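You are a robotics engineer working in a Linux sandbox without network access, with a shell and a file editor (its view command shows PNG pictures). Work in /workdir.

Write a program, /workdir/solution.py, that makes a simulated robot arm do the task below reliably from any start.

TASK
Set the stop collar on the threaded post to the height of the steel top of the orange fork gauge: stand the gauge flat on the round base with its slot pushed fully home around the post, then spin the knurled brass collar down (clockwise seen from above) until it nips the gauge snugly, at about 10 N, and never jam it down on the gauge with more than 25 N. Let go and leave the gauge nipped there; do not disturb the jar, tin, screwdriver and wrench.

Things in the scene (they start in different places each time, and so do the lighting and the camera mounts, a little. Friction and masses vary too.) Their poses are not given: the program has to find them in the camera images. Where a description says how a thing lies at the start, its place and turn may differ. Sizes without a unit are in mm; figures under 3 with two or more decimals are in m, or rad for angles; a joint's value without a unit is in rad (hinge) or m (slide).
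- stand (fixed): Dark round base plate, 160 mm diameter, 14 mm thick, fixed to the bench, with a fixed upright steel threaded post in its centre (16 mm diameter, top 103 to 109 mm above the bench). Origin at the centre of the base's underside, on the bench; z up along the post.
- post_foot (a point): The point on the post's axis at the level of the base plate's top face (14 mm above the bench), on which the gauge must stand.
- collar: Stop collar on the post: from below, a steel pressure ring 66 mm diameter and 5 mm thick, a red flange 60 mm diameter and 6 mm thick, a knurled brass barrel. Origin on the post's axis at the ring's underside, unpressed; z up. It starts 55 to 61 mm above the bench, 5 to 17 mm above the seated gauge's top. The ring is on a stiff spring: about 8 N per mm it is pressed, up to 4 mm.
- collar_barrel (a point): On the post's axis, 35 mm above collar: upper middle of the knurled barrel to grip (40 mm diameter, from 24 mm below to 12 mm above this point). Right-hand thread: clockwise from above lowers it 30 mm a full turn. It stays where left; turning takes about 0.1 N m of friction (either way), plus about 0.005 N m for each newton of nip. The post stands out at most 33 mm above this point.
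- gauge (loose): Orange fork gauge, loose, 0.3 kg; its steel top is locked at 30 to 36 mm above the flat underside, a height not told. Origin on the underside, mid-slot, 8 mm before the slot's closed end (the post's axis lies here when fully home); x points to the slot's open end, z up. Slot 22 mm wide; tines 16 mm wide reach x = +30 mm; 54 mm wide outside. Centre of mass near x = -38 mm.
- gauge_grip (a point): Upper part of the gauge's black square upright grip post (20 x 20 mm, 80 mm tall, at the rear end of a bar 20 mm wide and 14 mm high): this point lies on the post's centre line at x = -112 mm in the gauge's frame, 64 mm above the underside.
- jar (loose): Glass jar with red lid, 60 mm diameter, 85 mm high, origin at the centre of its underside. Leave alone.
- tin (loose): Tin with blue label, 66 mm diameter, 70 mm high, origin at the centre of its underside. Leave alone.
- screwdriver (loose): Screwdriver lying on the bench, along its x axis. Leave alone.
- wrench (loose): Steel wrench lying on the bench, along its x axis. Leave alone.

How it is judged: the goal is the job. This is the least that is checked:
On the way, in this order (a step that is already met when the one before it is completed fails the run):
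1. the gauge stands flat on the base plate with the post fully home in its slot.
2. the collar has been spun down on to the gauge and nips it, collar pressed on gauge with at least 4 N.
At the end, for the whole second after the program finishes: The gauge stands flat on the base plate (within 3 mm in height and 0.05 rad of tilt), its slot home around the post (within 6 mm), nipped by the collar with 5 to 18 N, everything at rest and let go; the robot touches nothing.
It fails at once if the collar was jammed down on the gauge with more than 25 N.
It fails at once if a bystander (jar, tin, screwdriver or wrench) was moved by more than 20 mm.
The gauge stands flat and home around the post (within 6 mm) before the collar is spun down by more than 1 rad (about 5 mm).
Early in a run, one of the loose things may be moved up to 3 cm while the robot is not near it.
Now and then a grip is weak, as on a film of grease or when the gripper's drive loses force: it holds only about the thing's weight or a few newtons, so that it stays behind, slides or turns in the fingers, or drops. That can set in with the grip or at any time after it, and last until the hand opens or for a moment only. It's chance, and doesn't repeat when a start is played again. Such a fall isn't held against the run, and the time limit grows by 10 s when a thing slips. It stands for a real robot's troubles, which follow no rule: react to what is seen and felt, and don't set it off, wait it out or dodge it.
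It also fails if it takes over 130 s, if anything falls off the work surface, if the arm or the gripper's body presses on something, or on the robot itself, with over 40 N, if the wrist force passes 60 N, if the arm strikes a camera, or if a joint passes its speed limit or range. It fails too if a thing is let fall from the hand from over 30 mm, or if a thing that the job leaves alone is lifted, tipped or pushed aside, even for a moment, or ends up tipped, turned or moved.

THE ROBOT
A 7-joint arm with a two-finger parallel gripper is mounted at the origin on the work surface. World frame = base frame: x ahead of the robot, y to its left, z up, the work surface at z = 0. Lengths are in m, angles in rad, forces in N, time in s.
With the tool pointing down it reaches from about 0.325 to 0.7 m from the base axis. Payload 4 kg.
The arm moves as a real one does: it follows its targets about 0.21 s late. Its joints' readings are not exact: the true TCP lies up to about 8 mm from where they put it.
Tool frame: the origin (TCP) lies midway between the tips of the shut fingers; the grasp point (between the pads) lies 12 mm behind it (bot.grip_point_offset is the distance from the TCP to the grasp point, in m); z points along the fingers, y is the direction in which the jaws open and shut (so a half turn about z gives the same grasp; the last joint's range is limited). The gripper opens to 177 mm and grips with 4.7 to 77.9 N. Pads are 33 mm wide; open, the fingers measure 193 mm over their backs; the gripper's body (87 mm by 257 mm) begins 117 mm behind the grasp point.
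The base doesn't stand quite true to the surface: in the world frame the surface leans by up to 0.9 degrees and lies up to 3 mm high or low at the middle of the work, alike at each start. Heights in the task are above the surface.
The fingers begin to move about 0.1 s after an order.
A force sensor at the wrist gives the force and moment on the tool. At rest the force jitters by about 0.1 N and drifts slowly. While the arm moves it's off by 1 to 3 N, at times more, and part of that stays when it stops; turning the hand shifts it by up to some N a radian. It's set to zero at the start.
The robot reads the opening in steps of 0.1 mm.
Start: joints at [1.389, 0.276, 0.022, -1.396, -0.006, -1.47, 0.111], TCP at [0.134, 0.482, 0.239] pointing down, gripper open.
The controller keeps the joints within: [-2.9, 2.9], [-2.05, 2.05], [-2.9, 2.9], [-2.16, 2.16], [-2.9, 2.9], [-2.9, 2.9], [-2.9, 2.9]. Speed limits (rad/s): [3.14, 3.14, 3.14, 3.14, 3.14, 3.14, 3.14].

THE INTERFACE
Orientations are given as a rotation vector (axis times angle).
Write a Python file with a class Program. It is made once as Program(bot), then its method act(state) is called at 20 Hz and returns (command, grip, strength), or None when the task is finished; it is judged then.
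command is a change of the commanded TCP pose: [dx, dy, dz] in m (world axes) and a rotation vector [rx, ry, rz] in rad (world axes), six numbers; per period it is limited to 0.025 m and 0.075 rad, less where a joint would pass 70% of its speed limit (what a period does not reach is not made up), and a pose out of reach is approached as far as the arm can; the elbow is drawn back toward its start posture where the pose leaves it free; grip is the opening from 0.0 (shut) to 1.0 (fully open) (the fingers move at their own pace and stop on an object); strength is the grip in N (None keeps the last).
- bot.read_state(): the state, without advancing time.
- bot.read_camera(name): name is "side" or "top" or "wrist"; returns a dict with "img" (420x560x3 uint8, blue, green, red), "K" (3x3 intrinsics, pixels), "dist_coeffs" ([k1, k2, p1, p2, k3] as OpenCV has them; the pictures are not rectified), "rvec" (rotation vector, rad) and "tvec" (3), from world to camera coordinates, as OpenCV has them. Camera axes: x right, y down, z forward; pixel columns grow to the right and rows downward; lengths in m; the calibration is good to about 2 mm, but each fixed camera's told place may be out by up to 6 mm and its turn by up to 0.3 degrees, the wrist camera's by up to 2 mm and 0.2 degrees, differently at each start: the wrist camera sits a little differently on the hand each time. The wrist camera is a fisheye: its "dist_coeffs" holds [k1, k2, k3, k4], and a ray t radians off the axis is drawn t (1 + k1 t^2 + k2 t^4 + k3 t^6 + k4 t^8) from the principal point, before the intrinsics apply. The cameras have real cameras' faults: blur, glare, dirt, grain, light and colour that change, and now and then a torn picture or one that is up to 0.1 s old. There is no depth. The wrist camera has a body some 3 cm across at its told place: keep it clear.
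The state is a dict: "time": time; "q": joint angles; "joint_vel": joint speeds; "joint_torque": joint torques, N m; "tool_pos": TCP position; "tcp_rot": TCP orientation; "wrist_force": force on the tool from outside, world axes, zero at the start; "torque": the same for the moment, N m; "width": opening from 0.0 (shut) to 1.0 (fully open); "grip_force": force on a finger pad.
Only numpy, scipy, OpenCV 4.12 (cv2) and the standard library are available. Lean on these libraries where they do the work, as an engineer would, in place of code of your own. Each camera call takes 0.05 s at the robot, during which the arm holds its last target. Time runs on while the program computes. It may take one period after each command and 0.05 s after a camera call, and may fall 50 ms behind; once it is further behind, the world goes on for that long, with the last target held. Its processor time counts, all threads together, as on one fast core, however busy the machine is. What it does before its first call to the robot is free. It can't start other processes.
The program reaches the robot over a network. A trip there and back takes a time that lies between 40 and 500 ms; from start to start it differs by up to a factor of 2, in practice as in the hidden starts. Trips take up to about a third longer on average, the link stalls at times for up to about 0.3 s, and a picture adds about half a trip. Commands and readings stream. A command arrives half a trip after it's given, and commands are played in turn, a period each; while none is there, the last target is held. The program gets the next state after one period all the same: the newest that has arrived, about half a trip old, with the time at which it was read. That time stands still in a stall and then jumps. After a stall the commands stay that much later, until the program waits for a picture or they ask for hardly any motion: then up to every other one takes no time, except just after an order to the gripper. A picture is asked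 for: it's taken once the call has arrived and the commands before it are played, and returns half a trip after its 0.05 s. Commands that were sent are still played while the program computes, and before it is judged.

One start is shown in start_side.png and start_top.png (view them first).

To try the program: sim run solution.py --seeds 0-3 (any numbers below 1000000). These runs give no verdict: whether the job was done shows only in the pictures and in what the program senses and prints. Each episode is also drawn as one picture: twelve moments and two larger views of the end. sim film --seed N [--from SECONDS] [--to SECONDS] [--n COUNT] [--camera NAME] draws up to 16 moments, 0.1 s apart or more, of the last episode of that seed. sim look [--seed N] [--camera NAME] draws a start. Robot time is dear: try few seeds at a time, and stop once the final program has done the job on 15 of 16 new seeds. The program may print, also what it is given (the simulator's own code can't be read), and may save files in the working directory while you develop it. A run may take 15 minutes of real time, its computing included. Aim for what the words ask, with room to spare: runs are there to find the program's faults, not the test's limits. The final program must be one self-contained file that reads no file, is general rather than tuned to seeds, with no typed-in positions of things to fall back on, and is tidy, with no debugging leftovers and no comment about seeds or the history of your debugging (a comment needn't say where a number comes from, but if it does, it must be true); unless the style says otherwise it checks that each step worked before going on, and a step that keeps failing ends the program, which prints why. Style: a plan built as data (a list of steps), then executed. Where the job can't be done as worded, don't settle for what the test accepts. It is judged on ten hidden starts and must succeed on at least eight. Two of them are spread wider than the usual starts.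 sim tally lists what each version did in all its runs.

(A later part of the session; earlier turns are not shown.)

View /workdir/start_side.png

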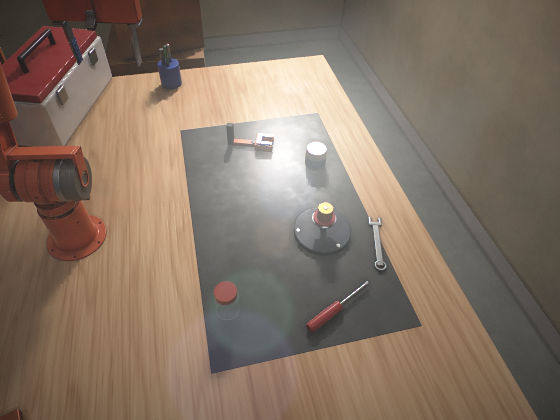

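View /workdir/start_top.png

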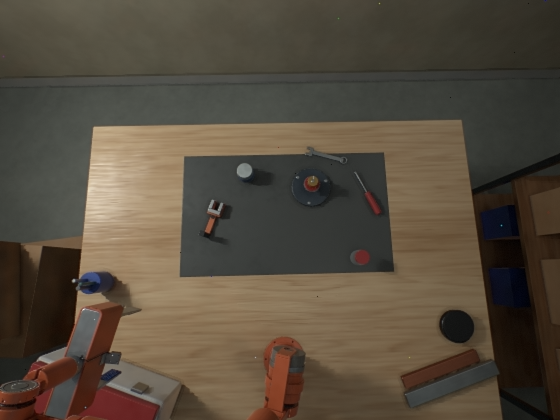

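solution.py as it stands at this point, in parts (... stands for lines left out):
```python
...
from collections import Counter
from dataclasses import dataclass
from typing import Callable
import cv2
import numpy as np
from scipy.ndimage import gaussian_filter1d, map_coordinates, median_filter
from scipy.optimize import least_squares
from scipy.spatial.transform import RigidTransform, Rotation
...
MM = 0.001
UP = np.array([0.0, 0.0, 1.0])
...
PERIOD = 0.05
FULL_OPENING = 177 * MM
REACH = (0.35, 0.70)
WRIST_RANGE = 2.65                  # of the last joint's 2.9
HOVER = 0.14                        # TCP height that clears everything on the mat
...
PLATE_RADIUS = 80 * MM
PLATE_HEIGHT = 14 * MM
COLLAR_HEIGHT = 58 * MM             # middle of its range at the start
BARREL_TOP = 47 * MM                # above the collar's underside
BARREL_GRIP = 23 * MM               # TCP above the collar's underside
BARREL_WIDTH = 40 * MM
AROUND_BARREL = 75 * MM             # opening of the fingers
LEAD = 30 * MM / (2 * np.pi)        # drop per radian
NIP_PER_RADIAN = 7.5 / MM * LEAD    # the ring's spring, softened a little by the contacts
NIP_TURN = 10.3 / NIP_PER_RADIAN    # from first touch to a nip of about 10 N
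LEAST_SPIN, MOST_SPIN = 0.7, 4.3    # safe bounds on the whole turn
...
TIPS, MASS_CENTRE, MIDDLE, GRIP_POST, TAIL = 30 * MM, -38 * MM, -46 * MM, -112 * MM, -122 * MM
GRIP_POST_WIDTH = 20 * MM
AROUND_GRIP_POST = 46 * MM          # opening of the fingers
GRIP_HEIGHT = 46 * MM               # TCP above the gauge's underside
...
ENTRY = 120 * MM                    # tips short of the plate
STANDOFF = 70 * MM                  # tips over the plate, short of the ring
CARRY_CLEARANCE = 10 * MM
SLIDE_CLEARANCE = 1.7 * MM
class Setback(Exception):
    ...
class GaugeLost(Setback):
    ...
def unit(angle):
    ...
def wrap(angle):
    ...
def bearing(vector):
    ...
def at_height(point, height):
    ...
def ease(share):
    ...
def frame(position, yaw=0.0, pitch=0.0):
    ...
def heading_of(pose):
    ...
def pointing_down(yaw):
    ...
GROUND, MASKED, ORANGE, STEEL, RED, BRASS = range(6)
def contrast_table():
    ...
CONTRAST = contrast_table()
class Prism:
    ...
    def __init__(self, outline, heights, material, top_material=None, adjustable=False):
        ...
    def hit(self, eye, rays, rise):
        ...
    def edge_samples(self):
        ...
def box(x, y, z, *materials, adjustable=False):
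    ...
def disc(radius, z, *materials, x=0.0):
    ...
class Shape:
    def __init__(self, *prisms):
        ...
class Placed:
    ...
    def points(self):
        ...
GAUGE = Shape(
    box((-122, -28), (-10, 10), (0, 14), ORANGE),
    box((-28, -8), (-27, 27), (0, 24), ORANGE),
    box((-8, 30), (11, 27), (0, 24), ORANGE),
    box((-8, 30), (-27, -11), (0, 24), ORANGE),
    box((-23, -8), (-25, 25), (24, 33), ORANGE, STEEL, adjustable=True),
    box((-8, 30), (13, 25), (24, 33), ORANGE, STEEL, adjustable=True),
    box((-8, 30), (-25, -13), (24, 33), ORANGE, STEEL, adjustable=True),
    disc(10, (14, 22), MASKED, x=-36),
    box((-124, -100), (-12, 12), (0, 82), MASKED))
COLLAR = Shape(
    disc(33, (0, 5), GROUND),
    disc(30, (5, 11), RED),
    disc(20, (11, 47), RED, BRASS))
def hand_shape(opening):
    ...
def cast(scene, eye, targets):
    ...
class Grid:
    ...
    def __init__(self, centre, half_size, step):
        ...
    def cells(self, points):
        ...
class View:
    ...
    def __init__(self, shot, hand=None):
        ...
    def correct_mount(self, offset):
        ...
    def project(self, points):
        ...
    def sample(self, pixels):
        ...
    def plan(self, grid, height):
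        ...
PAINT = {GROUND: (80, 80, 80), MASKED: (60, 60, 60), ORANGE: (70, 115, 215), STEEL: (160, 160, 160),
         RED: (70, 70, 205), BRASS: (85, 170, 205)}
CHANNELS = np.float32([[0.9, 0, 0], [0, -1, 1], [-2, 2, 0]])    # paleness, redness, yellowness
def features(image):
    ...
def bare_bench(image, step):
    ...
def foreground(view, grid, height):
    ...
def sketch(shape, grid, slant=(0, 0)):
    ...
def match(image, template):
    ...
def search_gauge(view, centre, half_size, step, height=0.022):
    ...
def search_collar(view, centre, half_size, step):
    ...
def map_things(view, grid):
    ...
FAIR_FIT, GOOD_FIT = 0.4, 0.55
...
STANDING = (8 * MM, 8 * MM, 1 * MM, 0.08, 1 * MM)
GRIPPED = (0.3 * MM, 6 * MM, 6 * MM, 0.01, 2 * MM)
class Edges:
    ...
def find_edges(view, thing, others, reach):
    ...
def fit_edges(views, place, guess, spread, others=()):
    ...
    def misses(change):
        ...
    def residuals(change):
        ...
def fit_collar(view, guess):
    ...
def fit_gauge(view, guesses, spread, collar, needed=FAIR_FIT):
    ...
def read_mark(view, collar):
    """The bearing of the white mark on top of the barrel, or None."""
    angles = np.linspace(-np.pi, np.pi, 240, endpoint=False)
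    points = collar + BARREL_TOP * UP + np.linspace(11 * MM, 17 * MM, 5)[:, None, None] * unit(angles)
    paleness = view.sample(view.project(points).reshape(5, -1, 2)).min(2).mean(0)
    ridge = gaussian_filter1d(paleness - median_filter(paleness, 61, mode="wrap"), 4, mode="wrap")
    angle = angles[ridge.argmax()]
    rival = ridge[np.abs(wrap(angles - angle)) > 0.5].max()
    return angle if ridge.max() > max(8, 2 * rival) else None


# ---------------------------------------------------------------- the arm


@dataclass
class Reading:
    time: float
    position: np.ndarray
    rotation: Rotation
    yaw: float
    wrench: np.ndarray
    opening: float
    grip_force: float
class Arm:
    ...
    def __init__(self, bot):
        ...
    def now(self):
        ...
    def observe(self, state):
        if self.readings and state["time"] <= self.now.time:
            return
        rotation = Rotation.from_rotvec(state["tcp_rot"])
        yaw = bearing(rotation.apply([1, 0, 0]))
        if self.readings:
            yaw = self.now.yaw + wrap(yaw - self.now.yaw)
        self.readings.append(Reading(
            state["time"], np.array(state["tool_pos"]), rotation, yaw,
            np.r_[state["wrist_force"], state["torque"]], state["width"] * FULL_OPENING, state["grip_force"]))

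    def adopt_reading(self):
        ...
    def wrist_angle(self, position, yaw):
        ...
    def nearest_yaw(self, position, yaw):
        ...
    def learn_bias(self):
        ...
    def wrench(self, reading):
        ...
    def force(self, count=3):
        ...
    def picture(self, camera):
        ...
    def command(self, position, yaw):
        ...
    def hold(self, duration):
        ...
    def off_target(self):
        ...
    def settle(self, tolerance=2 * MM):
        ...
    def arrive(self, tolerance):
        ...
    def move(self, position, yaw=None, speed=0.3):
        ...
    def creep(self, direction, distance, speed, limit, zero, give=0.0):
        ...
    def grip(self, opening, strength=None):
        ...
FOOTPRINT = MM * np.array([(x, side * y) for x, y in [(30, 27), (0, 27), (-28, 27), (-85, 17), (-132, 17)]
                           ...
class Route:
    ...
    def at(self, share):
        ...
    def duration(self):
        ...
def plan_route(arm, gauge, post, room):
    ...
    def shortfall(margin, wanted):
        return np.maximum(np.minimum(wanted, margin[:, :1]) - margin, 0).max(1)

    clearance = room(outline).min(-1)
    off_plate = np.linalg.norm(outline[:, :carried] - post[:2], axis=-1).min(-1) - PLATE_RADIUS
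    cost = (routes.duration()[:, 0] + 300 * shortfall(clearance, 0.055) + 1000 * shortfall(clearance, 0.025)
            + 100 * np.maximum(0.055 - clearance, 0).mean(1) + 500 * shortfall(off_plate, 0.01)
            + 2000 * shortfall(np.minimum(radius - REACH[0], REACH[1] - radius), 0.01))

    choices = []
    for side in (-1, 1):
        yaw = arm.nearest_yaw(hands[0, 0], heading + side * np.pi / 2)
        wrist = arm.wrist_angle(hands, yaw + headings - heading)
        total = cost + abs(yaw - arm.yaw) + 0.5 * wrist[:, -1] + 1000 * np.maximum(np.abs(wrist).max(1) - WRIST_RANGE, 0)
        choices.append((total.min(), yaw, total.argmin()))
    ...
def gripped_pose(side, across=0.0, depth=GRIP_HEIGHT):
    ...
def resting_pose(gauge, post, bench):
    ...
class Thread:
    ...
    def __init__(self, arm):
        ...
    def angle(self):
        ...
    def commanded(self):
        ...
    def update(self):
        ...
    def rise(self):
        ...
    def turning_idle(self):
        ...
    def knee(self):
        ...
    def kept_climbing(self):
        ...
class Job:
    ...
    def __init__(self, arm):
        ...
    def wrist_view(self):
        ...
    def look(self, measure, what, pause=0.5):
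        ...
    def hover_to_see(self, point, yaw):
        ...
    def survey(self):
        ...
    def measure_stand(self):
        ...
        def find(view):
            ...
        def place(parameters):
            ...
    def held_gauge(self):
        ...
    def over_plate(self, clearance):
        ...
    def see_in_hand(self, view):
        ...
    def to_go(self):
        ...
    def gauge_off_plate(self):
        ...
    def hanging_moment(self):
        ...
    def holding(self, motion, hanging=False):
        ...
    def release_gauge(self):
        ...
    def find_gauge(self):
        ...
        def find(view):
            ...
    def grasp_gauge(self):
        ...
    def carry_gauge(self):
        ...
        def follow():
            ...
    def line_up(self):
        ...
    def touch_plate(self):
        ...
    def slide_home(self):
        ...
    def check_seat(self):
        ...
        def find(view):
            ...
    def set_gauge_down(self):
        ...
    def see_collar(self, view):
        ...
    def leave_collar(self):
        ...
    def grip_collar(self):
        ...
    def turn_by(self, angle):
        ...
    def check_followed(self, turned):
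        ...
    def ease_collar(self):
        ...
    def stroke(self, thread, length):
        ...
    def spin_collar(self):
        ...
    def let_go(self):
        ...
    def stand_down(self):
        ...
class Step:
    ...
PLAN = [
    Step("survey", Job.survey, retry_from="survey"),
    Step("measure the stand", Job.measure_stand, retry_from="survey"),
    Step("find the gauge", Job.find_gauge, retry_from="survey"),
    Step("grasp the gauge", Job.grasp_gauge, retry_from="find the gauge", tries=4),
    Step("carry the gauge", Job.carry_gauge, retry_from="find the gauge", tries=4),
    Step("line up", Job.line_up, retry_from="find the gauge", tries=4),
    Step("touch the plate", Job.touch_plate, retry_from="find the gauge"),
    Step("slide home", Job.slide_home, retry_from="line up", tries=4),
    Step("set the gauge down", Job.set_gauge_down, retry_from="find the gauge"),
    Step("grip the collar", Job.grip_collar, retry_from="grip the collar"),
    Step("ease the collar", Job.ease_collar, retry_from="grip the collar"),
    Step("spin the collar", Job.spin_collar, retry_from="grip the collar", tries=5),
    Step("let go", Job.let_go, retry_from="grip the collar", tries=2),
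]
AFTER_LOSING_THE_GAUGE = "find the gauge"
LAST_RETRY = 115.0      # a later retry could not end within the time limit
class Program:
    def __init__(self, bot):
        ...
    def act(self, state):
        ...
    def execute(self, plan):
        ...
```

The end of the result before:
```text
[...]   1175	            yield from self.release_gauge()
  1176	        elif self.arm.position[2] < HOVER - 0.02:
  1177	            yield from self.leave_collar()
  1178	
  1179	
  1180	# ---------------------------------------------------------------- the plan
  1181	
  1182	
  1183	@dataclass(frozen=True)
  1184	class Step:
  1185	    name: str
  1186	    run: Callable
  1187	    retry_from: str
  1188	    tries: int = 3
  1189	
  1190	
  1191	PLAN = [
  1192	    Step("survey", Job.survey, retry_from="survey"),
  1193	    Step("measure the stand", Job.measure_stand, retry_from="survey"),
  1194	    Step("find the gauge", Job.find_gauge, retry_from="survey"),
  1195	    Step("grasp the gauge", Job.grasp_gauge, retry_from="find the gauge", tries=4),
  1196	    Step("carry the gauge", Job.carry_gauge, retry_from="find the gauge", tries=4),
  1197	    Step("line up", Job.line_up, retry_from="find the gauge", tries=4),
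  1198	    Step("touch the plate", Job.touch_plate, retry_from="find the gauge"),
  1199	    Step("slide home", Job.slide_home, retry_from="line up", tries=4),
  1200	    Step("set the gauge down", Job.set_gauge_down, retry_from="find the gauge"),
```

```bash
cd /workdir && cat -n solution.py | sed -n 1200,1300p; sim tally
```

```text
  1200	    Step("set the gauge down", Job.set_gauge_down, retry_from="find the gauge"),
  1201	    Step("grip the collar", Job.grip_collar, retry_from="grip the collar"),
  1202	    Step("ease the collar", Job.ease_collar, retry_from="grip the collar"),
  1203	    Step("spin the collar", Job.spin_collar, retry_from="grip the collar", tries=5),
  1204	    Step("let go", Job.let_go, retry_from="grip the collar", tries=2),
  1205	]
  1206	AFTER_LOSING_THE_GAUGE = "find the gauge"
  1207	LAST_RETRY = 115.0      # a later retry could not end within the time limit
  1208	
  1209	
  1210	class Program:
  1211	    def __init__(self, bot):
  1212	        self.arm = Arm(bot)
  1213	        self.job = Job(self.arm)
  1214	        self.commands = self.execute(PLAN)
  1215	
  1216	    def act(self, state):
  1217	        self.arm.observe(state)
  1218	        return next(self.commands, None)
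  1219	
  1220	    def execute(self, plan):
  1221	        names = [step.name for step in plan]
  1222	        failures = Counter()
  1223	        index = 0
  1224	        while index < len(plan):
  1225	            step = plan[index]
  1226	            try:
  1227	                yield from step.run(self.job)
  1228	                index += 1
  1229	            except Setback as setback:
  1230	                failures[step.name] += 1
  1231	                print(f"{self.arm.now.time:.1f} s, {step.name}: {setback}")
  1232	                if failures[step.name] >= step.tries or self.arm.now.time > LAST_RETRY:
  1233	                    print(f"Giving up: '{step.name}' failed {failures[step.name]} time(s); no tries or time are left.")
  1234	                    yield from self.job.stand_down()
  1235	                    return
  1236	                index = names.index(AFTER_LOSING_THE_GAUGE if isinstance(setback, GaugeLost) else step.retry_from)
  1237	        print(f"Done: gauge seen {self.job.off_home / MM:.1f} mm from home; collar spun {self.job.spun:.2f} rad, "
  1238	              f"to a nip of {self.job.nip:.1f} N by the spring's travel.")
version 1, dev/probe1.py: 1 runs, on seeds 0; peak wrist force 1 N, highest fall 0 mm, largest shift of a thing to be left alone 0 mm
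version 2, dev/probe2.py: 1 runs, on seeds 0; peak wrist force 43 N, highest fall 0 mm, largest shift of a thing to be left alone 0 mm
version 3, dev/logged.py: 2 runs, on seeds 0-1; peak wrist force 17 N, highest fall 0 mm, largest shift of a thing to be left alone 0 mm
version 4, dev/logged.py: 2 runs, on seeds 0-1; peak wrist force 20 N, highest fall 0 mm, largest shift of a thing to be left alone 0 mm
version 5, dev/logged.py: 4 runs, on seeds 2-5; peak wrist force 31 N, highest fall 0 mm, largest shift of a thing to be left alone 0 mm
version 6, dev/logged.py: 4 runs, on seeds 6-9; peak wrist force 19 N, highest fall 0 mm, largest shift of a thing to be left alone 0 mm
version 7, dev/logged.py: 2 runs, on seeds 10-11; peak wrist force 16 N, highest fall 0 mm, largest shift of a thing to be left alone 0 mm
version 8, dev/logged.py: 2 runs, on seeds 12-13; peak wrist force 17 N, highest fall 0 mm, largest shift of a thing to be left alone 0 mm
version 9, dev/logged.py: 4 runs, on seeds 214,227-228,246; peak wrist force 17 N, highest fall 0 mm, largest shift of a thing to be left alone 0 mm
The program as it stands hasn't run.
```

```bash
cd /workdir && python3 - <<'E'
p='solution.py'; s=open(p).read()
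def e(a,b):
    global s
    assert s.count(a)==1,a
    s=s.replace(a,b)
e('''    opening: float
    grip_force: float
''','''    opening: float
''')
e(''', state["width"] * FULL_OPENING, state["grip_force"]))''',''', state["width"] * FULL_OPENING))''')
e('''        total = cost + abs(yaw - arm.yaw) + 0.5 * wrist[:, -1] + 1000 * np.maximum(np.abs(wrist).max(1) - WRIST_RANGE, 0)
''','''        overrun = np.maximum(np.abs(wrist).max(1) - WRIST_RANGE, 0)
        total = cost + abs(yaw - arm.yaw) + 0.5 * wrist[:, -1] + 1000 * overrun
''')
open(p,'w').write(s)
E
awk 'length>120{print FILENAME": "FNR}' solution.py; grep -n grip_force solution.py; md5sum solution.py; sim run solution.py --seeds 1000-1003
```

```text
9ec2f26e8ef504f646467bb24a3dda0e  solution.py
seed 1000: ran (64.08 s, 1.9 s of it while the program computed)
  peaks (forces smoothed over 0.04 s; joint_speed as a share of its limit): {'wrist_N': 17.49, 'joint_speed': 0.4}
  printed:
    Done: gauge seen 0.5 mm from home; collar spun 2.64 rad, to a nip of 10.3 N by the spring's travel.
seed 1001: ran (69.29 s, 1.99 s of it while the program computed)
  peaks (forces smoothed over 0.04 s; joint_speed as a share of its limit): {'wrist_N': 12.05, 'joint_speed': 0.39}
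  printed:
    Done: gauge seen 2.6 mm from home; collar spun 2.36 rad, to a nip of 10.4 N by the spring's travel.
seed 1002: ran (67.76 s, 1.89 s of it while the program computed)
  peaks (forces smoothed over 0.04 s; joint_speed as a share of its limit): {'wrist_N': 11.16, 'joint_speed': 0.42}
  printed:
    Done: gauge seen 1.4 mm from home; collar spun 2.30 rad, to a nip of 10.4 N by the spring's travel.
seed 1003: ran (66.88 s, 2.02 s of it while the program computed)
  peaks (forces smoothed over 0.04 s; joint_speed as a share of its limit): {'wrist_N': 13.92, 'joint_speed': 0.42}
  printed:
    Done: gauge seen 3.1 mm from home; collar spun 2.09 rad, to a nip of 10.3 N by the spring's travel.
seed 1000 drawn, picture: /workdir/pics/film_26_1000.png
seed 1001 drawn, picture: /workdir/pics/film_26_1001.png
seed 1002 drawn, picture: /workdir/pics/film_26_1002.png
seed 1003 drawn, picture: /workdir/pics/film_26_1003.png
4 run
```

View /workdir/pics/film_26_1003.png

View /workdir/pics/film_26_1001.png

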